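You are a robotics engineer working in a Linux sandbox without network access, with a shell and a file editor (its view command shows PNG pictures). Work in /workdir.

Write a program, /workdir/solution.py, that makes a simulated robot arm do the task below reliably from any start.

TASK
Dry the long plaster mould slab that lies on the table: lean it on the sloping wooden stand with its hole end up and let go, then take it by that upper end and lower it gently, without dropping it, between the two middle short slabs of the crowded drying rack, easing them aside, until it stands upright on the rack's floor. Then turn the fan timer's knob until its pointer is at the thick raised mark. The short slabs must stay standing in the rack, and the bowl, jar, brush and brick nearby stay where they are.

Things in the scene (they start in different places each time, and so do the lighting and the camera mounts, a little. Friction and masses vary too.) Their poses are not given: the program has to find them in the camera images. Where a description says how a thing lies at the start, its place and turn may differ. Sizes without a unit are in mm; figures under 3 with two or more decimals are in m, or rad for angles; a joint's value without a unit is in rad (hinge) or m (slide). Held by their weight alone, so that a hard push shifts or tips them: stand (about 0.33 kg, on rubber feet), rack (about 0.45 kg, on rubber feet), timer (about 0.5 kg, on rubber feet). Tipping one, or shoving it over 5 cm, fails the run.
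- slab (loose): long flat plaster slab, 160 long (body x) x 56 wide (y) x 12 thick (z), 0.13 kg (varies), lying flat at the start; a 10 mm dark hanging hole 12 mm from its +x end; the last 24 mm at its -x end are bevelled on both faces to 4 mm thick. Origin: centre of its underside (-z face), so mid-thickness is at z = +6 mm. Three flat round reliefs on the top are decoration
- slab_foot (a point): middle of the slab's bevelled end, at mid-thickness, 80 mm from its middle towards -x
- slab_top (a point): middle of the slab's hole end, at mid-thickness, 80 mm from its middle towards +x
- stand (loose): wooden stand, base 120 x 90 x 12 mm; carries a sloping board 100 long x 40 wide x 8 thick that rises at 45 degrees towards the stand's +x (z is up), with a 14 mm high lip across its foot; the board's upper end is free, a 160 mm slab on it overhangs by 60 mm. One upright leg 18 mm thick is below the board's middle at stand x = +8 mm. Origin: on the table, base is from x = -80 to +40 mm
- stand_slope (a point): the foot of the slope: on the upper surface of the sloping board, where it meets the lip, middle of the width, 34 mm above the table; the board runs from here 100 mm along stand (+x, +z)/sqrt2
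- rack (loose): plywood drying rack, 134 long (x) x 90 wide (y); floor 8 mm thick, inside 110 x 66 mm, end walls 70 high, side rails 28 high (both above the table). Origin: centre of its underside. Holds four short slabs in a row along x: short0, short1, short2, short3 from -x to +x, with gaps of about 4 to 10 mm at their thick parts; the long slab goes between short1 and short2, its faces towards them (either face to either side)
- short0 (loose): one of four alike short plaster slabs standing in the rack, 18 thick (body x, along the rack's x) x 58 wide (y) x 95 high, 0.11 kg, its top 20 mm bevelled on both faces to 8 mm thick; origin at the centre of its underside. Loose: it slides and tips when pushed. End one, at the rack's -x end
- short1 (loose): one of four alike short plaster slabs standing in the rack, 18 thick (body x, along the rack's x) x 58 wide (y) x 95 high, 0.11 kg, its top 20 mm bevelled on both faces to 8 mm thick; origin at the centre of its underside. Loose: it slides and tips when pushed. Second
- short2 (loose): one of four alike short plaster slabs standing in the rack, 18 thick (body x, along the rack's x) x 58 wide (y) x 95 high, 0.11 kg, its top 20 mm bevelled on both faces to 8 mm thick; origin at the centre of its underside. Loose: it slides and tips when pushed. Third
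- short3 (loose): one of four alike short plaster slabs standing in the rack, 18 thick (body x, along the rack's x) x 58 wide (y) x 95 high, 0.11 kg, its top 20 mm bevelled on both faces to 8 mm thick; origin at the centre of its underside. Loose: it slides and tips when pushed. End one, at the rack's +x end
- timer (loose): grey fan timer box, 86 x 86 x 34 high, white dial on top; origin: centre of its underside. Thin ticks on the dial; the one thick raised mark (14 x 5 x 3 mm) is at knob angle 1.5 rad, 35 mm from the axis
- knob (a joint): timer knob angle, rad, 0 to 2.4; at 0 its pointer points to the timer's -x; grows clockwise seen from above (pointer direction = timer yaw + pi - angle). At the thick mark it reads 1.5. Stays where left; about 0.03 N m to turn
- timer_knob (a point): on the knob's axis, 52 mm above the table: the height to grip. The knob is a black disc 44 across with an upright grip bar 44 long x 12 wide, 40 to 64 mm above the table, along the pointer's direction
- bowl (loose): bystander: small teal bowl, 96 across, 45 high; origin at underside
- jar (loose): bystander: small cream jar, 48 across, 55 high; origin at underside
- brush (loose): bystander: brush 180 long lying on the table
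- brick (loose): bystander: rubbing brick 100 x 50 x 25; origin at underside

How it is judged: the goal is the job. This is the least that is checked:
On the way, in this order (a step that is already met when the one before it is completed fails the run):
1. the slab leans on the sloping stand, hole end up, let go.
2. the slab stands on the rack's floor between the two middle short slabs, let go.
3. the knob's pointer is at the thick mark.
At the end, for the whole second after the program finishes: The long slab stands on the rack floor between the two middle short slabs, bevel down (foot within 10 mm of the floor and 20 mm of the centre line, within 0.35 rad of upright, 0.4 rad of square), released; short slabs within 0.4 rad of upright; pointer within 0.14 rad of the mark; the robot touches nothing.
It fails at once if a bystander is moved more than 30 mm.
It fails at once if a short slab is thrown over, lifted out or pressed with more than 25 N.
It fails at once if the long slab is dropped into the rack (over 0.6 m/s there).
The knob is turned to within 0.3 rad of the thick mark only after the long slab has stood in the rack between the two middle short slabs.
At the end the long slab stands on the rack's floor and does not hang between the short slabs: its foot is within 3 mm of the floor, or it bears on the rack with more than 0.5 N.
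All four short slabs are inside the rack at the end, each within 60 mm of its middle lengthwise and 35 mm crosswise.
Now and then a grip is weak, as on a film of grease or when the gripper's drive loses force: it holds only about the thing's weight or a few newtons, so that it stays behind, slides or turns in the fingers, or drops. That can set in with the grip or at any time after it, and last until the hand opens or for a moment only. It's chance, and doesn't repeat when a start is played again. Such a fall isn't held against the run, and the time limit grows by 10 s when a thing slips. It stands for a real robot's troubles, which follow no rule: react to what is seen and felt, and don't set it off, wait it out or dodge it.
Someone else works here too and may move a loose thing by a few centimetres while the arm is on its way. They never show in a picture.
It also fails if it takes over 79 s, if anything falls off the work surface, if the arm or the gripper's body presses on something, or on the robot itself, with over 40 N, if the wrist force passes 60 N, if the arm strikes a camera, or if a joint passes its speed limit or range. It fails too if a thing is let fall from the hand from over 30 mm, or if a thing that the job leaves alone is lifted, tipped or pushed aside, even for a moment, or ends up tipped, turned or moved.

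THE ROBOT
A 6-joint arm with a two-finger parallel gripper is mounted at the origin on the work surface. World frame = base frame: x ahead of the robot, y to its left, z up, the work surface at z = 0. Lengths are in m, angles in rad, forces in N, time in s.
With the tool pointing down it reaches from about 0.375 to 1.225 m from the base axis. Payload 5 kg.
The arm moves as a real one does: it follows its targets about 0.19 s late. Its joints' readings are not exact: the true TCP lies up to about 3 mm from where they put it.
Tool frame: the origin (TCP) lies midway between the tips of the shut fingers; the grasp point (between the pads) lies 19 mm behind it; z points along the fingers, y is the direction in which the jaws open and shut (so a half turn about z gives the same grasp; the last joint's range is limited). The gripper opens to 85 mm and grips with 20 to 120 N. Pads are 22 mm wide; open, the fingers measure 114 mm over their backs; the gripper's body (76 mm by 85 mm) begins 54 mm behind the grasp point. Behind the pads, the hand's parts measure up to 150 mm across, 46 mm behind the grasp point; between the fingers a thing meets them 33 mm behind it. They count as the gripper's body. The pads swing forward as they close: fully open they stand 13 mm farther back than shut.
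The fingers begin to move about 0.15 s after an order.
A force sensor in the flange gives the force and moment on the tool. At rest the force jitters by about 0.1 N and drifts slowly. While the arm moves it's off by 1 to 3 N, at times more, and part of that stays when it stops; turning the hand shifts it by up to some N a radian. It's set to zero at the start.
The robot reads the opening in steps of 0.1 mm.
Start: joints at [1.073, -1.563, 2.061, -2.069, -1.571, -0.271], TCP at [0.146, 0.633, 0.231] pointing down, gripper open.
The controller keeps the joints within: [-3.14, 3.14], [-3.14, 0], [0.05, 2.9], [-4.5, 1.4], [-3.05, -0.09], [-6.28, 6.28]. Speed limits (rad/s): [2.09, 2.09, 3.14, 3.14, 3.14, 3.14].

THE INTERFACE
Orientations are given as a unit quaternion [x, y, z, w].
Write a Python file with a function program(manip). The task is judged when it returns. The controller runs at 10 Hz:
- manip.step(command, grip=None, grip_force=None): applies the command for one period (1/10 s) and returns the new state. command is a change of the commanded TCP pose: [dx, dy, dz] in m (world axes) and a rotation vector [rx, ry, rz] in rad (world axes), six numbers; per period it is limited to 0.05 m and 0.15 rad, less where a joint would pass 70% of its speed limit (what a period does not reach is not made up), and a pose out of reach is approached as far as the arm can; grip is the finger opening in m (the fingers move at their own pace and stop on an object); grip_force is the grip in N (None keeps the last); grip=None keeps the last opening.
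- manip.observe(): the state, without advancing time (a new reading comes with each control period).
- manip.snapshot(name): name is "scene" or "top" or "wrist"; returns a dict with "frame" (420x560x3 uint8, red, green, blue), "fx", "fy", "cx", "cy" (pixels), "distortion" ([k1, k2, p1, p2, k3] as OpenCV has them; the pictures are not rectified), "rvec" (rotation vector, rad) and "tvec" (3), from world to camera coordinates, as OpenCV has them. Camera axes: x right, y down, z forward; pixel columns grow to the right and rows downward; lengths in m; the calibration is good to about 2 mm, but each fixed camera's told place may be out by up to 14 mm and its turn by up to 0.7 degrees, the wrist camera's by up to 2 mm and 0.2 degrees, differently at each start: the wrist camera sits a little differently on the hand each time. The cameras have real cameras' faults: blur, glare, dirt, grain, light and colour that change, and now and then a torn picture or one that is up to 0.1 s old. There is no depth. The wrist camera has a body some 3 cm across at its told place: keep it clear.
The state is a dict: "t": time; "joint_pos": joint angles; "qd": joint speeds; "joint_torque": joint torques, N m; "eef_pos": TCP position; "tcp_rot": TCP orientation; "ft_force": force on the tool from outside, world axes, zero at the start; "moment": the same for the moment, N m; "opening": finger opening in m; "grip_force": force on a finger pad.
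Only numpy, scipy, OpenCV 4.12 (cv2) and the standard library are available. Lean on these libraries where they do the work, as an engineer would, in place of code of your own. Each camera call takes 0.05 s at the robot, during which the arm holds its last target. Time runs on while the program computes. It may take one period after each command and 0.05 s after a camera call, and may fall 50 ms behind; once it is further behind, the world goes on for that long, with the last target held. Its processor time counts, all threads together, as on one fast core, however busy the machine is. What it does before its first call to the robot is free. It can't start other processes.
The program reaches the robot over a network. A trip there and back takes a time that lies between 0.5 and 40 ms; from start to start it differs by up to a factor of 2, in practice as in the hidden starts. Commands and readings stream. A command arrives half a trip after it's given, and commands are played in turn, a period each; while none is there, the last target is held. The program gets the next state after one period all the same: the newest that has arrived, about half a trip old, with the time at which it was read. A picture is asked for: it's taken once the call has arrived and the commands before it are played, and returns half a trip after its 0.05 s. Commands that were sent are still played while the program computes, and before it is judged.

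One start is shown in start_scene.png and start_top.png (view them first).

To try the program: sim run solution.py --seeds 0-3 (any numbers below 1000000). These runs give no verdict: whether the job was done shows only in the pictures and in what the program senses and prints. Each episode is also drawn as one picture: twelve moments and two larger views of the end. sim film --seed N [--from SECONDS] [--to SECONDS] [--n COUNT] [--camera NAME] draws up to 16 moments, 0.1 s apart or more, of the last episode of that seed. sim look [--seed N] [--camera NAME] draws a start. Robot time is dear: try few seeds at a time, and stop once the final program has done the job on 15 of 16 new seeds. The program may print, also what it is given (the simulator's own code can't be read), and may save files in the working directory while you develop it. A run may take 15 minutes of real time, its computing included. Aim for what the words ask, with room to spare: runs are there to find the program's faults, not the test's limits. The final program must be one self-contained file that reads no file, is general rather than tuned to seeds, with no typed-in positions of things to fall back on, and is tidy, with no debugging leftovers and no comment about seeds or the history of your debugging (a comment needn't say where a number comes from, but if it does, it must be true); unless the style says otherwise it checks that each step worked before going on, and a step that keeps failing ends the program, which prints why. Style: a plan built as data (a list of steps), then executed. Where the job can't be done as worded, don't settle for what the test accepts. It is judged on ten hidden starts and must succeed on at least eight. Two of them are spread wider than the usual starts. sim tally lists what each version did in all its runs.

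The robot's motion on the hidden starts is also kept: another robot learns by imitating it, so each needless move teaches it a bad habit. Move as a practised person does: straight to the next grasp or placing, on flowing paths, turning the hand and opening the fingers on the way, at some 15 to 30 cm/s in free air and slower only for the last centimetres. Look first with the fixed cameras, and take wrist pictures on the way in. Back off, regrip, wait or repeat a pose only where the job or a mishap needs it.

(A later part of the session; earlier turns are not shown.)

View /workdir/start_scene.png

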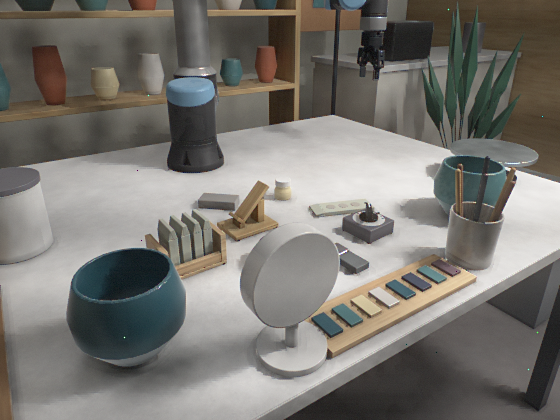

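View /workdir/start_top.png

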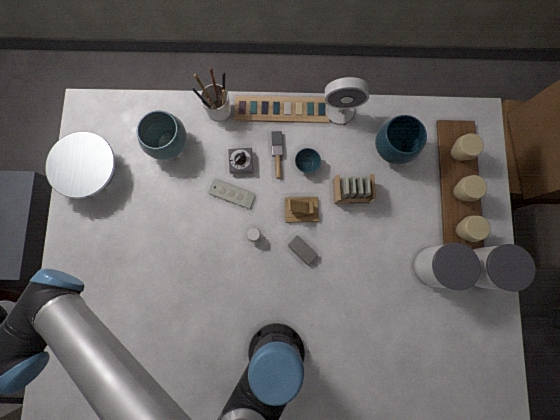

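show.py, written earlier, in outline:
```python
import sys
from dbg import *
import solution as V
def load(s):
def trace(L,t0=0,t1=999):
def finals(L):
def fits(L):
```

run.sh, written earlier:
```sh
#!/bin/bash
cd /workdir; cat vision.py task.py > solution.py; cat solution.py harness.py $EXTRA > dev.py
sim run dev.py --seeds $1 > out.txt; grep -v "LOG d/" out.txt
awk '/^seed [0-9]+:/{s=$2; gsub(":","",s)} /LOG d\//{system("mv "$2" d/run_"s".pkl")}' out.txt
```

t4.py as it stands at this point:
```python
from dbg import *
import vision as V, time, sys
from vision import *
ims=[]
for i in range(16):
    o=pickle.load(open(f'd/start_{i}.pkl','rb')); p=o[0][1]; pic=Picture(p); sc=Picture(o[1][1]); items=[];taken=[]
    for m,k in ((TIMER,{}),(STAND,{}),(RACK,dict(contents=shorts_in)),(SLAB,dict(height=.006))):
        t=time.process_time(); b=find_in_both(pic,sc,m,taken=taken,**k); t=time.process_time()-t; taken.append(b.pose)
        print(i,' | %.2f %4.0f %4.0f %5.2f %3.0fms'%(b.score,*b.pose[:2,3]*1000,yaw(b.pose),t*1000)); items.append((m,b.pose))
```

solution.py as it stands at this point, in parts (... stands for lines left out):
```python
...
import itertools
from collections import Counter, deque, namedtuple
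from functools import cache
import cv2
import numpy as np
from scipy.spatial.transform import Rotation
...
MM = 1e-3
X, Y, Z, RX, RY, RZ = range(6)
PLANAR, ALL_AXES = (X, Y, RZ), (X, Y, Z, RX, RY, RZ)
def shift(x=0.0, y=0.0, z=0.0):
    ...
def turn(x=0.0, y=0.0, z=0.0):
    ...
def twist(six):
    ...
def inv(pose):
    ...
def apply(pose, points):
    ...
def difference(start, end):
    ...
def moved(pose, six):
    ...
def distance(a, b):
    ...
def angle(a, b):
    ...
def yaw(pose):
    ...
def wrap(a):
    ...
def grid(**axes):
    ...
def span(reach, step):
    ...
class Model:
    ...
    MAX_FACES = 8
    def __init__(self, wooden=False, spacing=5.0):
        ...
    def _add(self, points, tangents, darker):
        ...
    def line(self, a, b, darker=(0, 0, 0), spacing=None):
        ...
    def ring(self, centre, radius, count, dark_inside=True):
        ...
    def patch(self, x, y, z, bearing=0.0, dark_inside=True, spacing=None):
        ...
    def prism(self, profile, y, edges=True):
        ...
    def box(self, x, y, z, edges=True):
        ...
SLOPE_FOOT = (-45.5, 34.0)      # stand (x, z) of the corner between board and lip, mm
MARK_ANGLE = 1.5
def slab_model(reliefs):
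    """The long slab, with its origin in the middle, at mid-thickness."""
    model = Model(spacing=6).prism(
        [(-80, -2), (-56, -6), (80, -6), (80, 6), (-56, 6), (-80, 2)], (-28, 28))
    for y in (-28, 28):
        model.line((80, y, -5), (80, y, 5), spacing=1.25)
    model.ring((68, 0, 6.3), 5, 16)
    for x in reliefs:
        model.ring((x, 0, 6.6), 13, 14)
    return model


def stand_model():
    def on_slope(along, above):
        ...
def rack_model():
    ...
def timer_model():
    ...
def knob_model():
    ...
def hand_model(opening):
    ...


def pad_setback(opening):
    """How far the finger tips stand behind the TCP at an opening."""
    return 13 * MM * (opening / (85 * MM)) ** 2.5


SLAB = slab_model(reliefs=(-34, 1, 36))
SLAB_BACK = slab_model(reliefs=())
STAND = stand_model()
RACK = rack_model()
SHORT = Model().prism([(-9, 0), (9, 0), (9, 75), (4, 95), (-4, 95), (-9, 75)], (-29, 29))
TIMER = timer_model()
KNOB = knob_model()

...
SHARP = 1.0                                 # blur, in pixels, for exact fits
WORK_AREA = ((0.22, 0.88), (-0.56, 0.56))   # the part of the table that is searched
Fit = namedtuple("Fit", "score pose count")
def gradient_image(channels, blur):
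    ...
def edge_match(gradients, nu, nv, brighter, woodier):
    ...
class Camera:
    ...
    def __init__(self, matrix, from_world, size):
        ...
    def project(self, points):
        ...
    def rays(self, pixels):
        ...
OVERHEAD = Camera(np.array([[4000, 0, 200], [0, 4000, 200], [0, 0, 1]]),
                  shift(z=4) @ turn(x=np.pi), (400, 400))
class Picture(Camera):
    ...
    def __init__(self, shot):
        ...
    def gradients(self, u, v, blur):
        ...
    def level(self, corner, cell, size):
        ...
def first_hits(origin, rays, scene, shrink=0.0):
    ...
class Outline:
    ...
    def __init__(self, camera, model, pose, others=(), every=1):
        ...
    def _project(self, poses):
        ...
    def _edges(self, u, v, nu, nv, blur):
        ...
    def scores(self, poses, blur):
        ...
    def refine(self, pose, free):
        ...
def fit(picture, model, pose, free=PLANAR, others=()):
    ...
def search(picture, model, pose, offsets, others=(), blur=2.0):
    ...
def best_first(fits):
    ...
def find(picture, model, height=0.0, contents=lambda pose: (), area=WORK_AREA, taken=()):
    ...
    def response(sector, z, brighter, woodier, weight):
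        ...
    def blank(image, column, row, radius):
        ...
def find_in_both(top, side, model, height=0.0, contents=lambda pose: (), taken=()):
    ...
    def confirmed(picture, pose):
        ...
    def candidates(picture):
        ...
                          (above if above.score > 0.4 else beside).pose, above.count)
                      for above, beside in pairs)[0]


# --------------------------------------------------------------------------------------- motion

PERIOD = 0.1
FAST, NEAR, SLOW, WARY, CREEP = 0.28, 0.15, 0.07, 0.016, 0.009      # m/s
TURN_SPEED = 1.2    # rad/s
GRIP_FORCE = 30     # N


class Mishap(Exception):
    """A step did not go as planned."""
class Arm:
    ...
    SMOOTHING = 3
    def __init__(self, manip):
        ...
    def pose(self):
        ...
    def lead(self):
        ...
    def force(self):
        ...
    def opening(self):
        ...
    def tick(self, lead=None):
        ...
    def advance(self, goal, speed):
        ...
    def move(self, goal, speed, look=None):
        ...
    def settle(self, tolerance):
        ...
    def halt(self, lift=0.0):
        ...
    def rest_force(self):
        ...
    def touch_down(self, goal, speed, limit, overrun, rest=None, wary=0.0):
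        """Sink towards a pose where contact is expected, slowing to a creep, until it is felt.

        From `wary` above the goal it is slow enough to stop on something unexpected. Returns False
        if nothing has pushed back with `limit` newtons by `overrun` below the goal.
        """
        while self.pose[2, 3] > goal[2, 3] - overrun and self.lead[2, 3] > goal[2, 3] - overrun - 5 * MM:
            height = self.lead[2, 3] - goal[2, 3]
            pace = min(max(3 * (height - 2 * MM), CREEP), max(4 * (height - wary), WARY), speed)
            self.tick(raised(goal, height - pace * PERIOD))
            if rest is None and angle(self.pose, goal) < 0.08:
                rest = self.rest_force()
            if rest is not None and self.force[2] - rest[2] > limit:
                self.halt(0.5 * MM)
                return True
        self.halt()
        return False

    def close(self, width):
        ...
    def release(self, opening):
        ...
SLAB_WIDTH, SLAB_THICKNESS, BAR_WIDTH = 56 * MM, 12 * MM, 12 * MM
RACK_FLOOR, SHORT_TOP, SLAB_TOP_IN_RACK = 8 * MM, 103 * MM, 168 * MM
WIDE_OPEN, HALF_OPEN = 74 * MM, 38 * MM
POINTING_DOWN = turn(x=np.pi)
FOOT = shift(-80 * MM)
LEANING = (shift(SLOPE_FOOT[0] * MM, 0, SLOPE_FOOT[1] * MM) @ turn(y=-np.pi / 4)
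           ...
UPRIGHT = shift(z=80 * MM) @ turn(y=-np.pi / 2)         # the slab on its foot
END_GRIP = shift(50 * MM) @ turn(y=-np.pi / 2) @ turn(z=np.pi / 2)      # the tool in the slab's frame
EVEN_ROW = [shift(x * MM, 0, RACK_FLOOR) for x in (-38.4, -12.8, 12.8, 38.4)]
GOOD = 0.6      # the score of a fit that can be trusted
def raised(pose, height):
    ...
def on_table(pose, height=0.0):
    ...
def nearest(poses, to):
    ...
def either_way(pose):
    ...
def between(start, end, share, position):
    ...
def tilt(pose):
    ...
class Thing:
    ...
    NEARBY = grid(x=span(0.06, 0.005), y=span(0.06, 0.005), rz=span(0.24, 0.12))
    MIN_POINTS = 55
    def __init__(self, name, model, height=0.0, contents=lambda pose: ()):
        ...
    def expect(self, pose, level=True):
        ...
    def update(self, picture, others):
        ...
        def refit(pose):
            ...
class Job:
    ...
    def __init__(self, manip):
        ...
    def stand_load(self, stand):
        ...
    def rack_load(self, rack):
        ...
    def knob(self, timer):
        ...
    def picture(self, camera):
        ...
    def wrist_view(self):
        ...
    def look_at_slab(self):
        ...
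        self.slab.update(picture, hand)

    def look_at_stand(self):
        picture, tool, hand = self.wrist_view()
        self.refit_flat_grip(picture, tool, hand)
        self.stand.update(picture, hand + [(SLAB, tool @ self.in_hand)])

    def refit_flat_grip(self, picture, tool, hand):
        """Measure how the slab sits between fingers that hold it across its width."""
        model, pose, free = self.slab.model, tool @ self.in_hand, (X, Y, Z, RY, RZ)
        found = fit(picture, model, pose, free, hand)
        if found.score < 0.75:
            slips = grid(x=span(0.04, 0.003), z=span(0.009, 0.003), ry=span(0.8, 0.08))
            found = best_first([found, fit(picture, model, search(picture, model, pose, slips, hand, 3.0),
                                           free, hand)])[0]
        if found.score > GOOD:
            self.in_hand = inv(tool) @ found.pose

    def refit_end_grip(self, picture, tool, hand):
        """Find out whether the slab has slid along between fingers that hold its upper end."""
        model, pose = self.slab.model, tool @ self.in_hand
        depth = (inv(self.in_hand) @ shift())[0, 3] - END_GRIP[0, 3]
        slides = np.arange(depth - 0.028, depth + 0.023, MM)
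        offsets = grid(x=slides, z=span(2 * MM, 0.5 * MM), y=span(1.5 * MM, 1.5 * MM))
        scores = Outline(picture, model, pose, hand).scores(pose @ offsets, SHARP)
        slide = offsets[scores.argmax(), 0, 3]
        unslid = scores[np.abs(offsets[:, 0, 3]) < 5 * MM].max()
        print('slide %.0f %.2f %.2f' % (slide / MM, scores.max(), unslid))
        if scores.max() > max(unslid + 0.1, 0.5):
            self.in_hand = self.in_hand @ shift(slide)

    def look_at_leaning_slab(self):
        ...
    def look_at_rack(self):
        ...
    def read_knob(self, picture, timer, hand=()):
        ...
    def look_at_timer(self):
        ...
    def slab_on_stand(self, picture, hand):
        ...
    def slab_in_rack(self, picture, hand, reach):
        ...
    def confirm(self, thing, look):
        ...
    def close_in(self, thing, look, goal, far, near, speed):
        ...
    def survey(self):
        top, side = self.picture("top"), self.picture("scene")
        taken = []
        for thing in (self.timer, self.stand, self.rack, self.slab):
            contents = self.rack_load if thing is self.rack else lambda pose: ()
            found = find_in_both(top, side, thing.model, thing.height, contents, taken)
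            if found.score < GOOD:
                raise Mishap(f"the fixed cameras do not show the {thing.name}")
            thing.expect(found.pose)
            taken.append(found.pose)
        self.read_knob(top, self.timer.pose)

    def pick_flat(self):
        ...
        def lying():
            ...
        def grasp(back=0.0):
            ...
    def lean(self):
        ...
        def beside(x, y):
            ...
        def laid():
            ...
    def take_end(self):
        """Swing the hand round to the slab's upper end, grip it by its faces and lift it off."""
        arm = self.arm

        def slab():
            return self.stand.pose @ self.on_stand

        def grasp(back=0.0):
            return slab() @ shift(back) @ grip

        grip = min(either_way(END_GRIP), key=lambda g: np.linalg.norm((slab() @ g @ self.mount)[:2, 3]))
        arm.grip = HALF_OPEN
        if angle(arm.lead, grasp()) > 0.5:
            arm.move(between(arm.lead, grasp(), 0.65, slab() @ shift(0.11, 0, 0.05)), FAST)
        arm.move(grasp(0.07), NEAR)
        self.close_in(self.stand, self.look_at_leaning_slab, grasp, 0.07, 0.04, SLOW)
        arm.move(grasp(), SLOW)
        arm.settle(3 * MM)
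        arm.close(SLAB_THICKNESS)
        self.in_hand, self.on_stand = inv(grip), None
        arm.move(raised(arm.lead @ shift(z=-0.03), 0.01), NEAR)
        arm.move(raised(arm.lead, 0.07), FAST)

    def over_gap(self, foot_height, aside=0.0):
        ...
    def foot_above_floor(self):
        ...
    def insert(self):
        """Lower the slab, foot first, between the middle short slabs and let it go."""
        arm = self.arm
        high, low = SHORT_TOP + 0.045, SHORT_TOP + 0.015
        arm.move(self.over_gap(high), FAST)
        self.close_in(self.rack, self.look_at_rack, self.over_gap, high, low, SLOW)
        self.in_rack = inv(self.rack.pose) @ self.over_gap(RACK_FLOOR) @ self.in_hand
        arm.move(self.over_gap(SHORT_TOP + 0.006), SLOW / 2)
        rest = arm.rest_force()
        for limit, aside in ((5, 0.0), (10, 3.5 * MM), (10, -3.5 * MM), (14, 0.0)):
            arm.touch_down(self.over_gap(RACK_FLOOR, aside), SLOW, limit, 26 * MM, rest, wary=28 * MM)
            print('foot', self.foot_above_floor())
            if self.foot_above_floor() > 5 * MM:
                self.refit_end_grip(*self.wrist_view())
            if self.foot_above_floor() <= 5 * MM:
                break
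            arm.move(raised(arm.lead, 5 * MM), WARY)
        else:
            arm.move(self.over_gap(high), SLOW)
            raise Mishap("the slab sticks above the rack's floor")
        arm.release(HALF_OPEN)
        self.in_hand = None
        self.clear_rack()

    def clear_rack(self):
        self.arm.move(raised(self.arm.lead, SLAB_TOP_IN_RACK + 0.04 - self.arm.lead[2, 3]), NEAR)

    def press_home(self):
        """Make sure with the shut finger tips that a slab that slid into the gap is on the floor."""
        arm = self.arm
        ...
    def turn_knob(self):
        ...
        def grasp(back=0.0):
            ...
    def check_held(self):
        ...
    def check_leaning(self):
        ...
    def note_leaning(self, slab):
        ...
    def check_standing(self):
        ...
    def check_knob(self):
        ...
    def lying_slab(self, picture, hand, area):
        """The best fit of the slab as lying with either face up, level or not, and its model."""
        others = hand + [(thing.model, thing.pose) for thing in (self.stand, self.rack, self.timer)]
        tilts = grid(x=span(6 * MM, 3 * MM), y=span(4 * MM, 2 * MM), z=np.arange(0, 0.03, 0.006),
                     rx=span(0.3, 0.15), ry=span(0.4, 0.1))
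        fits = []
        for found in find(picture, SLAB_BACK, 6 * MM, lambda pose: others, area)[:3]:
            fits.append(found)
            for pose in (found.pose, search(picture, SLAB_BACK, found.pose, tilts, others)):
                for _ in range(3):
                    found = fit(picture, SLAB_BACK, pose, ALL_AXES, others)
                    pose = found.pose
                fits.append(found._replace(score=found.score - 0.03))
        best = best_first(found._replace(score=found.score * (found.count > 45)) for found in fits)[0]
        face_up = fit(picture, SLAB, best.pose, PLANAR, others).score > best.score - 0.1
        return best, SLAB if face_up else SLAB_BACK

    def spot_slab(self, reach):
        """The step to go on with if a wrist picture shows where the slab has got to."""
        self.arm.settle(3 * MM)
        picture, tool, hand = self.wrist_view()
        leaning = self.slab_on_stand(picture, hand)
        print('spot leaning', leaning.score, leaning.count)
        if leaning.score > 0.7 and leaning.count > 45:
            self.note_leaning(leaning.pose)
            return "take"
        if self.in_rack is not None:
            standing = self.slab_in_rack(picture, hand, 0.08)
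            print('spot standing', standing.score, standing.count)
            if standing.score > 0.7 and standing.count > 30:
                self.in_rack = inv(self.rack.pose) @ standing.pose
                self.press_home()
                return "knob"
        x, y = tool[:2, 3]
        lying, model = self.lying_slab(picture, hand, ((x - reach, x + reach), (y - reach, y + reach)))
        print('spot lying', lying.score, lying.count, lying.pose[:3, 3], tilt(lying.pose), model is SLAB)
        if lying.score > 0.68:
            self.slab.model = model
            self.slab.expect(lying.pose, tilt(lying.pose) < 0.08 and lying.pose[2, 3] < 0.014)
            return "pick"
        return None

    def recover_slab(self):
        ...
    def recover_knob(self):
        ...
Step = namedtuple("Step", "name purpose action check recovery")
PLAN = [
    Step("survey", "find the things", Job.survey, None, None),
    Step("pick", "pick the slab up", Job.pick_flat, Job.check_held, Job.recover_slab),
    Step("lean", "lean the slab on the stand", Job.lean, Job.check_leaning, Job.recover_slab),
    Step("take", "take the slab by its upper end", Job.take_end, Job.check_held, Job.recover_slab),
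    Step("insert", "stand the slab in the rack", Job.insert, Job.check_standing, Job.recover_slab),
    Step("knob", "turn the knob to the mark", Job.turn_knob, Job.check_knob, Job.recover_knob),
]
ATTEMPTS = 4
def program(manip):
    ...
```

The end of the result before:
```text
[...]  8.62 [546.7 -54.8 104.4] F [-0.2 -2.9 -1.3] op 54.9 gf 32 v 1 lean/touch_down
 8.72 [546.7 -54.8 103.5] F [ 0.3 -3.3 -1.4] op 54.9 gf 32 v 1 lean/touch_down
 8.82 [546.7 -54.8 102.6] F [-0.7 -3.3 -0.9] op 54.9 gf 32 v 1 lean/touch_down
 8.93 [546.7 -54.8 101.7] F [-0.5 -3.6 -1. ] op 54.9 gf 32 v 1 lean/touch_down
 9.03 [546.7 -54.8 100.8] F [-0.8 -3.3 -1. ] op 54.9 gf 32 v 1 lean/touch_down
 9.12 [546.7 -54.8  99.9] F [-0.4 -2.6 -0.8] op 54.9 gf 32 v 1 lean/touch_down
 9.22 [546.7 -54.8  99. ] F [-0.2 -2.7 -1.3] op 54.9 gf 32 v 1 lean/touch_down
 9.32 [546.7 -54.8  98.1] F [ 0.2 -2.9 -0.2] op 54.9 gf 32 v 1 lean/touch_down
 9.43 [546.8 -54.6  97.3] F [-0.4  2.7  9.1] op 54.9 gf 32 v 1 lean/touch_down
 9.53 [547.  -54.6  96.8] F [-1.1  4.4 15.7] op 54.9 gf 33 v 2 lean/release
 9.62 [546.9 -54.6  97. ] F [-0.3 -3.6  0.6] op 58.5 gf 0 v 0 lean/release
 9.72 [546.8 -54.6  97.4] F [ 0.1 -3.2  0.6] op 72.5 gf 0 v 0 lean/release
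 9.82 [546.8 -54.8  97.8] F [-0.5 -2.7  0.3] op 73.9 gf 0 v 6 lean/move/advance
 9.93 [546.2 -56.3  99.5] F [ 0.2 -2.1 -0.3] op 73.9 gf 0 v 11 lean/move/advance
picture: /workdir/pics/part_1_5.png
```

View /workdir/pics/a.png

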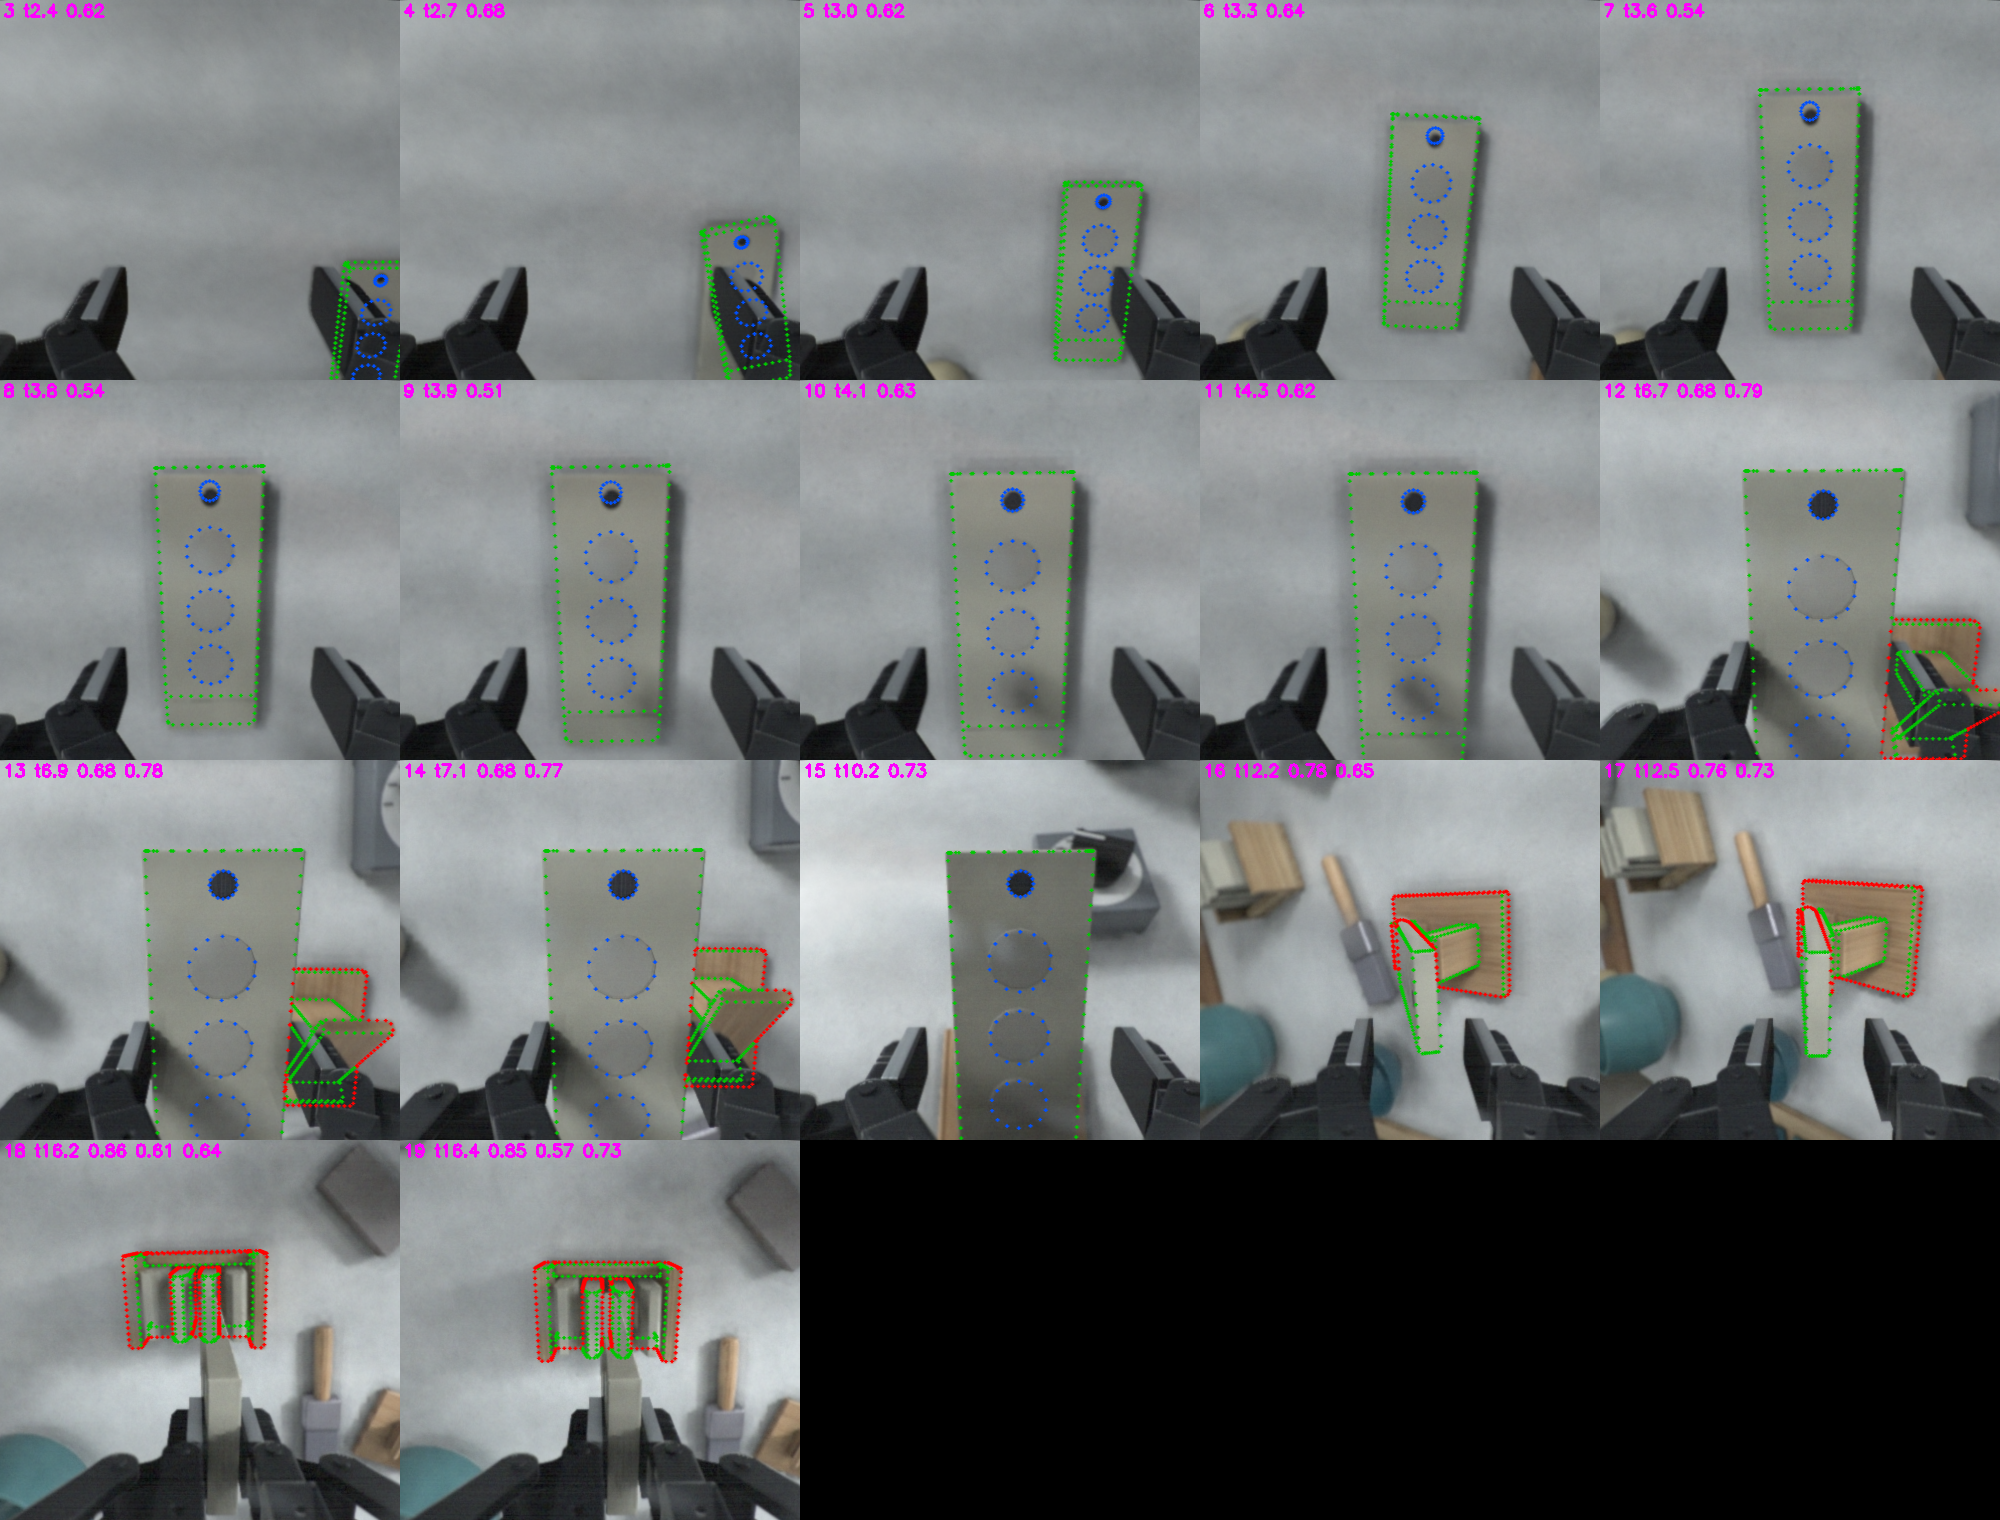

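```bash
cd /workdir; cat > t8.py <<'E'
from show import *
from solution import *
def mk(rel,nh):
    m = Model(spacing=6).prism([(-80, -2), (-56, -6), (80, -6), (80, 6), (-56, 6), (-80, 2)], (-28, 28))
    for y in (-28, 28): m.line((80, y, -5), (80, y, 5), spacing=1.25)
    m.ring((68, 0, 6.3), 5, nh)
    for x in rel: m.ring((x, 0, 6.6), 13, 14)
    return m
M=[mk((-34,1,36),16),mk((),16),mk((),26)]
for s in range(7):
    L=load(s); F=finals(L); mount=inv(tool(L['shots'][0][2]))@Picture(L['shots'][0][1]).pose
    for i,d in F.items():
        for n,sc,T,c in d:
            if n=='SLAB' and c>55 and L['shots'][i][2]['t']<10.3:
                pic=Picture(L['shots'][i][1]); h=[(hand_model(L['shots'][i][2]['opening']),pic.pose@inv(mount))]; line=f'{s} {i:2d} '
                for m in M:
                    P=search(pic,m,T,Thing.NEARBY,h,3.0) if T[2,3]<.02 else T
                    for k in range(2): f=fit(pic,m,P,(X,Y,Z,RZ),h); P=f.pose
                    w=fit(pic,m,search(pic,m,T@turn(z=np.pi),Thing.NEARBY,h,3.0),(X,Y,Z,RZ),h).score
                    line+='| %.2f flip %.2f %s %.3f'%(f.score,w,(P[:3,3]*1000).round(1),yaw(P))
                print(line)
E
python3 t8.py
```

```text
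0  5 | 0.76 flip 0.77 [454.9 267.4   1.8] 1.308| 0.88 flip 0.71 [450.9 267.8   6.8] 1.293| 0.89 flip 0.71 [451.  267.7   6.5] 1.294
0  6 | 0.73 flip 0.69 [453.4 267.6   4.4] 1.296| 0.77 flip 0.64 [452.9 264.7   2.8] 1.293| 0.80 flip 0.64 [453.  264.6   2.7] 1.294
0  7 | 0.91 flip 0.78 [453.2 265.8   2.9] 1.292| 0.92 flip 0.71 [452.9 265.5   4.9] 1.291| 0.93 flip 0.64 [452.9 265.5   5. ] 1.292
0  8 | 0.86 flip 0.70 [453.5 265.5  -0.6] 1.305| 0.94 flip 0.64 [453.  265.6   6.4] 1.304| 0.95 flip 0.56 [453.  265.6   6.2] 1.304
0  9 | 0.87 flip 0.69 [453.5 265.5  -0.1] 1.306| 0.94 flip 0.62 [453.  265.5   6.1] 1.304| 0.95 flip 0.53 [453.1 265.5   6. ] 1.304
0 10 | 0.87 flip 0.64 [557.7  97.4 143.2] 1.730| 0.83 flip 0.34 [557.9  97.1 145.4] 1.732| 0.85 flip 0.34 [557.9  97.1 145.5] 1.733
0 11 | 0.88 flip 0.61 [573.5  60.5 150.2] 1.784| 0.81 flip 0.44 [573.4  60.1 153.2] 1.783| 0.84 flip 0.44 [573.4  60.1 153.2] 1.784
0 12 | 0.87 flip 0.62 [577.   44.5 152.1] 1.789| 0.80 flip 0.59 [576.9  44.1 155.2] 1.787| 0.83 flip 0.59 [576.9  44.1 155.1] 1.787
1  4 | 0.84 flip 0.83 [457.  235.1  -7.3] 1.905| 0.91 flip 0.89 [456.2 236.7  -3.9] 1.909| 0.91 flip 0.89 [456.4 236.3  -4.7] 1.909
1  5 | 0.78 flip 0.70 [456.2 236.8  -5.3] 1.905| 0.80 flip 0.81 [455.4 238.2  -0.8] 1.907| 0.82 flip 0.81 [455.4 238.1  -0.9] 1.907
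1  6 | 0.69 flip 0.59 [454.  240.3  -0.6] 1.908| 0.72 flip 0.41 [454.1 241.5   6.7] 1.908| 0.72 flip 0.30 [454.2 241.3   7. ] 1.908
1  7 | 0.68 flip 0.60 [453.8 241.9   5.6] 1.911| 0.79 flip 0.49 [455.1 238.8   7.8] 1.912| 0.81 flip 0.43 [455.1 238.8   7.8] 1.912
1  8 | 0.66 flip 0.61 [453.8 241.9   5.7] 1.912| 0.79 flip 0.55 [454.9 239.    7.6] 1.913| 0.81 flip 0.51 [454.9 239.    7.3] 1.913
1  9 | 0.77 flip 0.54 [463.9 111.2 140.1] 1.624| 0.94 flip 0.74 [464.  111.1 142.3] 1.634| 0.93 flip 0.74 [464.3 111.1 141.6] 1.634
1 10 | 0.76 flip 0.52 [465.   83.  147.5] 1.581| 0.92 flip 0.75 [465.   82.7 150.3] 1.589| 0.92 flip 0.75 [465.   82.7 149.7] 1.587
1 11 | 0.77 flip 0.53 [465.2  63.9 150.5] 1.570| 0.94 flip 0.78 [464.8  63.6 153.9] 1.574| 0.91 flip 0.78 [465.2  63.7 152.5] 1.574
1 12 | 0.85 flip 0.74 [556.   33.3  90.9] 1.573| 0.96 flip 0.83 [556.   31.8  92.1] 1.573| 0.93 flip 0.83 [556.   31.7  91.6] 1.573
2  3 | 0.77 flip 0.72 [507.8 168.3   2.2] 1.151| 0.73 flip 0.68 [506.4 169.3   3.8] 1.141| 0.76 flip 0.68 [506.5 168.9   3.2] 1.139
2  4 | 0.77 flip 0.74 [507.8 166.7   0.7] 1.148| 0.76 flip 0.69 [508.7 168.    4.8] 1.186| 0.79 flip 0.69 [509.3 166.9   3.5] 1.190
2  5 | 0.80 flip 0.79 [523.7 157.6   1.1] 1.138| 0.86 flip 0.76 [522.4 156.5   2.5] 1.138| 0.87 flip 0.76 [522.5 156.5   2.3] 1.139
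2  6 | 0.79 flip 0.66 [523.3 157.2  -1. ] 1.140| 0.82 flip 0.62 [523.  157.    1.4] 1.141| 0.83 flip 0.52 [523.  157.    1.3] 1.141
2  7 | 0.79 flip 0.66 [523.2 157.5  -0.3] 1.155| 0.83 flip 0.60 [522.9 157.4   3.3] 1.155| 0.85 flip 0.54 [522.9 157.5   3.3] 1.155
2  8 | 0.79 flip 0.64 [523.1 157.4   0.1] 1.156| 0.83 flip 0.61 [522.8 157.4   3.7] 1.155| 0.84 flip 0.54 [522.8 157.4   3.6] 1.155
2  9 | 0.78 flip 0.52 [499.   63.6 138.8] 1.393| 0.91 flip 0.37 [498.5  62.6 141.1] 1.390| 0.86 flip 0.37 [498.8  63.2 141.2] 1.394
2 10 | 0.77 flip 0.56 [492.8  36.  145.6] 1.433| 0.94 flip 0.76 [492.3  35.4 152.2] 1.433| 0.95 flip 0.76 [492.2  35.5 151.9] 1.431
2 11 | 0.78 flip 0.55 [489.4  17.8 148.9] 1.443| 0.96 flip 0.74 [488.8  17.3 155.5] 1.443| 0.96 flip 0.74 [488.8  17.4 155.2] 1.442
2 12 | 0.84 flip 0.64 [552.5  -5.7  87.8] 1.442| 0.93 flip 0.85 [552.1  -9.   91. ] 1.447| 0.94 flip 0.85 [552.1  -8.9  91. ] 1.447
3  4 | 0.85 flip 0.75 [486.4 193.2   1.1] 1.709| 0.86 flip 0.72 [487.5 189.1   0.7] 1.708| 0.87 flip 0.68 [487.7 189.    0.4] 1.708
3  5 | 0.87 flip 0.74 [485.9 192.2  -0.1] 1.705| 0.93 flip 0.65 [485.8 191.6   2.8] 1.706| 0.94 flip 0.59 [485.8 191.8   2.8] 1.706
3  6 | 0.84 flip 0.69 [485.6 192.5   0.5] 1.715| 0.92 flip 0.67 [485.6 192.3   4.2] 1.716| 0.93 flip 0.59 [485.6 192.3   4.2] 1.716
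3  7 | 0.84 flip 0.66 [485.5 192.6   1.1] 1.716| 0.92 flip 0.53 [485.5 192.3   4.7] 1.717| 0.92 flip 0.47 [485.5 192.4   4.6] 1.717
3  8 | 0.85 flip 0.63 [454.6  51.1 142.5] 1.556| 0.91 flip 0.74 [454.7  50.9 143.9] 1.559| 0.92 flip 0.74 [454.7  50.9 143.8] 1.559
3  9 | 0.85 flip 0.64 [449.1  21.  149.9] 1.533| 0.92 flip 0.40 [448.9  20.9 150.9] 1.531| 0.93 flip 0.40 [448.9  20.9 150.7] 1.531
3 10 | 0.86 flip 0.67 [446.7   1.1 152.2] 1.527| 0.91 flip 0.71 [446.5   1.  153.5] 1.525| 0.92 flip 0.71 [446.5   1.  153.4] 1.526
3 11 | 0.89 flip 0.64 [520.9  -8.2  91.4] 1.523| 0.99 flip 0.87 [520.6 -10.2  93.2] 1.525| 0.99 flip 0.87 [520.6 -10.1  93.2] 1.524
4  3 | 0.76 flip 0.72 [535.9 180.6   2.8] 0.987| 0.80 flip 0.73 [531.9 178.4   5.3] 0.983| 0.80 flip 0.73 [531.3 179.1   6.7] 0.982
4  4 | 0.81 flip 0.72 [539.  173.3  -5.9] 1.000| 0.84 flip 0.70 [533.9 177.    2.7] 0.988| 0.85 flip 0.70 [534.  177.    2.6] 0.988
4  5 | 0.80 flip 0.75 [535.5 176.4   0.2] 0.986| 0.82 flip 0.74 [534.2 177.2   3.2] 0.989| 0.83 flip 0.74 [534.2 177.2   3.1] 0.990
4  6 | 0.76 flip 0.68 [536.3 178.3   4.7] 0.992| 0.74 flip 0.59 [536.1 178.5   6.1] 0.993| 0.86 flip 0.56 [534.7 175.8   3.1] 0.992
4  7 | 0.70 flip 0.68 [536.5 178.4   4.9] 1.007| 0.88 flip 0.56 [534.8 175.8   3.8] 1.006| 0.89 flip 0.51 [534.8 175.8   3.7] 1.006
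4  8 | 0.70 flip 0.65 [536.2 178.    4.1] 1.008| 0.87 flip 0.61 [534.8 175.7   3.6] 1.007| 0.88 flip 0.57 [534.8 175.7   3.5] 1.007
4  9 | 0.79 flip 0.60 [461.9   8.4 141.8] 1.355| 0.91 flip 0.75 [461.6   8.3 142.9] 1.353| 0.93 flip 0.75 [461.7   8.3 142.7] 1.353
4 10 | 0.80 flip 0.63 [451.5 -20.  147.5] 1.390| 0.91 flip 0.77 [451.1 -20.1 148.6] 1.387| 0.92 flip 0.77 [451.2 -20.1 148.5] 1.387
4 11 | 0.78 flip 0.62 [447.  -37.1 149.9] 1.399| 0.89 flip 0.72 [446.7 -37.2 150.8] 1.395| 0.90 flip 0.72 [446.7 -37.2 150.6] 1.395
4 12 | 0.90 flip 0.64 [530.4 -65.5  89.7] 1.406| 0.95 flip 0.84 [529.9 -67.5  91.4] 1.407| 0.96 flip 0.84 [530.  -67.2  91.2] 1.407
5  3 | 0.74 flip 0.67 [524.4 280.9   0.1] 1.373| 0.76 flip 0.59 [533.7 275.9  -7. ] 1.448| 0.77 flip 0.59 [534.1 275.5  -7.7] 1.448
5  4 | 0.77 flip 0.72 [523.6 281.4   1.9] 1.370| 0.76 flip 0.64 [530.8 277.4  -4.7] 1.438| 0.78 flip 0.64 [531.3 276.9  -5.8] 1.439
5  5 | 0.80 flip 0.75 [524.8 278.9  -3.2] 1.359| 0.81 flip 0.74 [523.1 277.3   0. ] 1.361| 0.79 flip 0.71 [522.6 281.1   4. ] 1.367
5  6 | 0.78 flip 0.73 [523.3 282.1   4.3] 1.364| 0.85 flip 0.62 [522.7 279.    2.4] 1.363| 0.87 flip 0.59 [522.7 279.    2.6] 1.364
5  7 | 0.75 flip 0.68 [523.6 282.4   4.4] 1.379| 0.82 flip 0.62 [523.  279.    4.2] 1.380| 0.84 flip 0.59 [523.  279.    3.9] 1.380
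5  8 | 0.71 flip 0.68 [523.4 281.8   4. ] 1.380| 0.84 flip 0.62 [522.9 279.2   3.7] 1.380| 0.86 flip 0.60 [522.9 279.2   3.7] 1.380
5  9 | 0.76 flip 0.56 [484.8  21.2 141.2] 1.266| 0.94 flip 0.73 [484.9  20.8 144.6] 1.268| 0.95 flip 0.73 [484.9  20.9 143.9] 1.269
5 10 | 0.76 flip 0.59 [478.   -9.9 145.6] 1.258| 0.95 flip 0.74 [477.2 -10.2 152.5] 1.257| 0.94 flip 0.74 [477.9 -10.2 149.6] 1.259
5 11 | 0.77 flip 0.61 [472.  -27.5 148.5] 1.251| 0.96 flip 0.75 [471.6 -28.1 155.3] 1.256| 0.93 flip 0.75 [472.1 -28.  152.9] 1.256
5 12 | 0.87 flip 0.76 [546.5 -58.7  88.8] 1.258| 0.99 flip 0.86 [545.4 -62.2  92.3] 1.266| 0.98 flip 0.86 [545.4 -62.1  92.3] 1.266
6  4 | 0.80 flip 0.71 [479.3 172.6   8.9] 1.422| 0.79 flip 0.66 [491.7 164.8  -1.5] 1.548| 0.83 flip 0.66 [494.1 162.8  -5.7] 1.556
6  5 | 0.63 flip 0.52 [483.1 168.3  -0.2] 1.424| 0.70 flip 0.53 [481.2 170.4   6.7] 1.435| 0.72 flip 0.48 [481.3 170.3   6.5] 1.435
6  6 | 0.64 flip 0.58 [481.4 171.6   7.3] 1.433| 0.77 flip 0.61 [480.8 167.7   7.7] 1.434| 0.79 flip 0.56 [480.8 167.6   7.6] 1.434
6  7 | 0.54 flip 0.51 [481.5 172.    8.1] 1.445| 0.80 flip 0.58 [480.8 168.5   8.7] 1.446| 0.82 flip 0.52 [480.8 168.5   8.5] 1.446
6  8 | 0.54 flip 0.50 [481.4 171.9   7.8] 1.445| 0.77 flip 0.57 [480.8 168.3   8.1] 1.445| 0.79 flip 0.51 [480.8 168.2   8. ] 1.445
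6  9 | 0.51 flip 0.48 [481.3 171.9   8.6] 1.446| 0.79 flip 0.57 [480.6 168.3   8.8] 1.444| 0.81 flip 0.52 [480.6 168.3   8.8] 1.445
6 10 | 0.63 flip 0.48 [481.  168.9   5.8] 1.444| 0.81 flip 0.55 [480.6 168.5   8.6] 1.445| 0.83 flip 0.42 [480.6 168.5   8.6] 1.446
6 11 | 0.62 flip 0.45 [480.9 168.9   6. ] 1.443| 0.81 flip 0.49 [480.9 168.8   6.1] 1.443| 0.82 flip 0.46 [480.9 168.9   6.1] 1.443
6 12 | 0.67 flip 0.42 [520.7  81.3 138.7] 1.461| 0.95 flip 0.77 [520.4  81.  142.9] 1.459| 0.96 flip 0.77 [520.4  81.1 142.8] 1.458
6 13 | 0.68 flip 0.43 [526.6  54.4 147.9] 1.464| 0.94 flip 0.76 [526.1  54.  152.5] 1.461| 0.95 flip 0.76 [526.1  54.1 152.4] 1.460
6 14 | 0.68 flip 0.43 [525.7  36.9 151.1] 1.463| 0.95 flip 0.77 [525.2  36.6 155.4] 1.459| 0.96 flip 0.77 [525.1  36.7 155. ] 1.458
6 15 | 0.75 flip 0.57 [603.8  14.8  91.7] 1.454| 0.93 flip 0.82 [603.5  13.3  92.9] 1.451| 0.94 flip 0.82 [603.5  13.4  92.8] 1.451
```

```bash
cd /workdir; cat > t9.py <<'E'
from show import *
from solution import *
from scipy.optimize import minimize
o,l=pickle.load(open('d/close.pkl','rb'))
cases=[(o[1][1],shift(.4536,.2658,.006)@turn(z=1.306),o[1][2])]
for s,i in ((0,9),(3,7),(2,8),(5,8)):
    L=load(s); cases.append((L['shots'][i][1],finals(L)[i][0][2],L['shots'][i][2]))
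for p,T,st in cases:
    pic=Picture(p)
    for k in range(4): T=fit(pic,SLAB_BACK,T,(X,Y,Z,RZ),[(hand_model(.074),tool(st))]).pose if k else search(pic,SLAB_BACK,T,Thing.NEARBY,[],3.)
    out=[]
    for x0 in (-34,1,36):
        def f(v):
            m=Model().box((0,1),(0,1),(-5,-4),False).ring((v[0],v[1],6.5),v[2],40); O=Outline(pic,m,T)
            return -O._edges(*O._project(T[None]),1.0)[0].mean()
        b=min(([x,0,r] for x in np.arange(x0-5,x0+5,.5) for r in (11,12,13,14)),key=f)
        out.append(minimize(f,b,method='Nelder-Mead').x.round(1))
    print(T[2,3].round(4),*out)
E
python3 t9.py
```

```text
0.0052 [-31.1   0.   12.7] [ 3.  -0.  12.7] [37.2  0.  12.7]
0.0061 [-30.7   0.   12.7] [ 3.5  0.  12.7] [37.6  0.  12.6]
0.0047 [-31.7   0.   12.9] [ 2.8  0.  12.9] [37.2  0.  12.8]
0.0037 [-31.8   0.   12.9] [ 2.8 -0.  12.9] [37.   0.  12.8]
0.0037 [-31.1   0.   12.9] [ 3.2  0.  12.9] [37.6  0.  12.7]
```

```bash
cd /workdir && cat > ed.py <<'E'
class Ed:
    def __init__(s,f): s.f=f; s.s=open(f).read()
    def rep(s,a,b):
        assert a in s.s,a
        s.s=s.s.replace(a,b)
    def between(s,a,b,new):
        i=s.s.index(a); j=s.s.index(b,i); s.s=s.s[:i]+new+s.s[j:]
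    def save(s): open(s.f,'w').write(s.s)
E
python3 - <<'E'
from ed import *
e=Ed('vision.py')
e.rep("SLAB = slab_model(reliefs=(-34, 1, 36))\nSLAB_BACK = slab_model(reliefs=())","SLAB = slab_model(reliefs=())\nSLAB_FACE = slab_model(reliefs=(-31, 3, 37))     # the reliefs help to tell it from clutter from afar")
e.rep("model.ring((68, 0, 6.3), 5, 16)","model.ring((68, 0, 6.3), 5, 24)")
e.save()
e=Ed('task.py')
e.s=e.s.replace("SLAB_BACK","SLAB").replace("self.slab.model = model\n            ","").replace("self.slab.model","SLAB")
e.rep("0.07, 0.016, 0.009","0.07, 0.018, 0.011")
e.rep("max(3 * (height - 2 * MM), CREEP)","max(3 * (height - MM), CREEP)")
e.rep('''            contents = self.rack_load if thing is self.rack else lambda pose: ()
            found = find_in_both(top, side, thing.model, thing.height, contents, taken)
''','''            model = SLAB_FACE if thing is self.slab else thing.model
            contents = self.rack_load if thing is self.rack else lambda pose: ()
            found = find_in_both(top, side, model, thing.height, contents, taken)
''')
e.between("    def refit_flat_grip(","    def refit_end_grip(",'''    def refit_flat_grip(self, picture, tool, hand):
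        """Find out whether the slab has slid or turned between fingers that hold it across."""
        pose, free = tool @ self.in_hand, (X, Y, Z, RY, RZ)
        found = fit(picture, SLAB, pose, free, hand)
        if found.score < 0.75:
            slips = grid(x=span(0.04, 0.003), z=span(0.009, 0.003), ry=span(0.8, 0.08))
            slipped = fit(picture, SLAB, search(picture, SLAB, pose, slips, hand, 3.0), free, hand)
            found = best_first([found, slipped])[0]
        print('flat %.2f'%found.score, (inv(pose)@found.pose)[:3,3].round(4), round(angle(pose,found.pose),3))
        if found.score > 0.7 and (distance(pose, found.pose) > 6 * MM or angle(pose, found.pose) > 0.1):
            self.in_hand = inv(tool) @ found.pose

''')
e.rep('''        model, pose = SLAB, tool @ self.in_hand
        depth = (inv(self.in_hand) @ shift())[0, 3] - END_GRIP[0, 3]''','''        pose = tool @ self.in_hand
        depth = inv(self.in_hand)[0, 3] - END_GRIP[0, 3]''')
e.rep("Outline(picture, model, pose, hand)","Outline(picture, SLAB, pose, hand)")
e.between("        for limit, aside in (","    def clear_rack(",'''
        def lower(limit, aside=0.0):
            arm.touch_down(self.over_gap(RACK_FLOOR, aside), SLOW, limit, 26 * MM, rest, wary=28 * MM)
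            print('foot', self.foot_above_floor())

        lower(6)
        if self.foot_above_floor() > 4 * MM:
            self.refit_end_grip(*self.wrist_view())
        for aside in (3.5 * MM, -3.5 * MM):
            if self.foot_above_floor() > 14 * MM:       # it may have met a side rail
                arm.move(raised(arm.lead, 5 * MM), WARY)
                lower(10, aside)
        doubtful = not -5 * MM < self.foot_above_floor() < 8 * MM
        arm.release(HALF_OPEN)
        self.in_hand = None
        self.clear_rack()
        if doubtful:
            self.press_home()

''')
e.rep('''        best = best_first(found._replace(score=found.score * (found.count > 45)) for found in fits)[0]
        face_up = fit(picture, SLAB, best.pose, PLANAR, others).score > best.score - 0.1
        return best, SLAB if face_up else SLAB
''','''        return max(fits, key=lambda found: found.score * (found.count > 70))
''')
e.rep(", level or not, and its model.",", level or not.")
e.rep("lying, model = self","lying = self"); e.rep(", model is SLAB)",")")
e.rep("self.in_hand, self.on_stand = inv(grip), None","self.in_hand, self.on_stand, self.in_rack = inv(grip), None, None")
e.save()
E
cat vision.py task.py > solution.py; cat > t4.py <<'E'
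from show import *
from solution import *
import sys,glob
def starts():
    for i in range(16):
        o=pickle.load(open(f'd/start_{i}.pkl','rb')); yield i,o[0][1],o[1][1]
for i,p,q in starts():
    pic,sc=Picture(p),Picture(q); taken=[]; line='%2d'%i
    for m,k in ((TIMER,{}),(STAND,{}),(RACK,dict(contents=lambda T:[(SHORT,T@s) for s in EVEN_ROW])),(SLAB_FACE,dict(height=.006)),(SLAB,dict(height=.006))):
        b=find_in_both(pic,sc,m,taken=taken[:3],**k); taken.append(b.pose)
        line+=' | %.2f %4.0f %4.0f %5.2f'%(b.score,*b.pose[:2,3]*1000,yaw(b.pose))
    print(line)
E
python3 t4.py
cat > inject.py <<'E'

import os as _os
_step0=_M.step; _n=Counter(); _PLANS=eval(open('inject.txt').read())
def _step(s,c,g=None,f=None):
    fr=_sys._getframe(1); names=[]
    while fr: names.append(fr.f_code.co_name); fr=fr.f_back
    for ph,k in _PLANS:
        if ph in names:
            _n[ph]+=1
            if k<=_n[ph]<k+3: g=s.m.observe()['opening']+0.006 if _n[ph]==k else None
    return _step0(s,c,g,f)
_M.step=_step
E
echo "[('lean',6)]" > inject.txt; EXTRA=inject.py ./run.sh 7
```

```text
 0 | 0.83  668  203 -0.00 | 0.99  509    1  1.78 | 0.92  522 -233 -1.88 | 0.88  464  269  1.29 | 0.86  464  269  1.29
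 1 | 0.86  623  232 -0.19 | 0.90  541   43  1.57 | 0.86  522 -346 -1.54 | 0.81  444  258  1.93 | 0.86  445  258  1.93
 2 | 0.91  648  132  0.26 | 0.92  560  -12  1.45 | 0.96  567 -238  1.36 | 0.79  516  173  1.11 | 0.84  515  174  1.10
 3 | 0.89  668  179 -0.30 | 0.99  519  -25  1.52 | 0.87  526 -364 -1.55 | 0.93  500  163  1.72 | 0.89  501  164  1.73
 4 | 0.92  668  176  0.14 | 0.99  517  -69  1.40 | 0.86  584 -256  1.55 | 0.80  525  181  0.96 | 0.86  524  185  0.97
 5 | 0.87  685  160 -0.14 | 0.98  537  -69  1.26 | 0.89  517 -254 -1.74 | 0.83  524  277  1.39 | 0.82  525  278  1.39
 6 | 0.84  684  161 -0.04 | 0.85  597    7  1.45 | 0.96  478 -302  1.80 | 0.70  476  167  1.43 | 0.81  475  166  1.43
 7 | 0.88  619   96 -0.27 | 0.99  545  -56  1.70 | 1.03  597 -305 -1.69 | 0.87  438  300  1.34 | 0.91  439  300  1.35
 8 | 0.85  681  131 -0.23 | 0.94  512  -44  1.60 | 0.98  461 -240  1.43 | 0.77  421  297  1.80 | 0.74  416  296  1.73
 9 | 0.88  703  129  0.09 | 1.00  545  -53  1.60 | 0.82  510 -272 -1.83 | 0.78  497  248  1.64 | 0.75  498  249  1.64
10 | 0.93  651  117 -0.26 | 1.05  502  -45  1.75 | 0.95  534 -234  1.46 | 0.89  548  193  1.29 | 0.89  550  194  1.29
11 | 0.88  636  141 -0.06 | 1.02  504   15  1.39 | 0.93  591 -222  1.58 | 0.75  501  214  1.05 | 0.78  866  -86 -1.56
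12 | 0.88  670   80  0.09 | 1.02  484   29  1.49 | 0.88  579 -218 -1.54 | 0.95  522  240  1.25 | 0.94  522  240  1.25
13 | 0.89  689  124 -0.03 | 1.06  481  -13  1.32 | 1.03  514 -248  1.77 | 0.88  533  243  1.47 | 0.86  534  243  1.48
14 | 0.86  673   92  0.06 | 1.01  481  -13  1.65 | 0.90  494 -294 -1.82 | 0.85  553  192  1.74 | 0.85  554  193  1.74
15 | 0.89  632  130  0.06 | 1.02  513  -42  1.44 | 1.05  466 -240 -1.35 | 1.00  479  219  1.26 | 0.96  481  219  1.28
seed 7: ran (42.87 s, 1.09 s of it while the program computed)
  peaks (forces smoothed over 0.04 s; joint_speed as a share of its limit): {'wrist_N': 22.59, 'joint_speed': 0.38}
  printed:
    0.0 s: done: find the things
    4.7 s: done: pick the slab up
    5.8 s: could not lean the slab on the stand: the fingers lost their hold
    spot leaning 0.16470933 55
    spot lying 0.81680155 74 [ 0.53068401 -0.08701412  0.01585143] 0.21927761435983556
    12.1 s: could not pick the slab up: the slab is not to be seen where it was
    spot leaning 0.23115522 50
    spot lying 0.5472811 104 [ 0.62351024 -0.0974939   0.00863456] 0.2933703353462765
    spot leaning 0.16760615 162
    spot lying 0.7505847 154 [0.45232263 0.15964889 0.01713054] 0.29787422948928866
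    18.4 s: could not pick the slab up: the fingers closed to 29 mm, not 56 mm
    spot leaning 0.0 0
    spot lying 0.91984653 119 [0.43896466 0.16668038 0.006     ] 0.0
    20.8 s: done: pick the slab up
    flat 0.92 [-0.0006 -0.0002 -0.0009] 0.005
    flat 0.94 [-0.0006 -0.0001 -0.0016] 0.01
    flat 0.92 [-0.0006 -0.0002 -0.0017] 0.01
    24.5 s: done: lean the slab on the stand
    28.7 s: done: take the slab by its upper end
    slide -1 0.81 0.81
    slide 0 0.86 0.86
    foot -0.0005304421935977688
    34.9 s: done: stand the slab in the rack
    41.6 s: done: turn the knob to the mark
seed 7 drawn, picture: /workdir/pics/film_29_7.png
1 run
```

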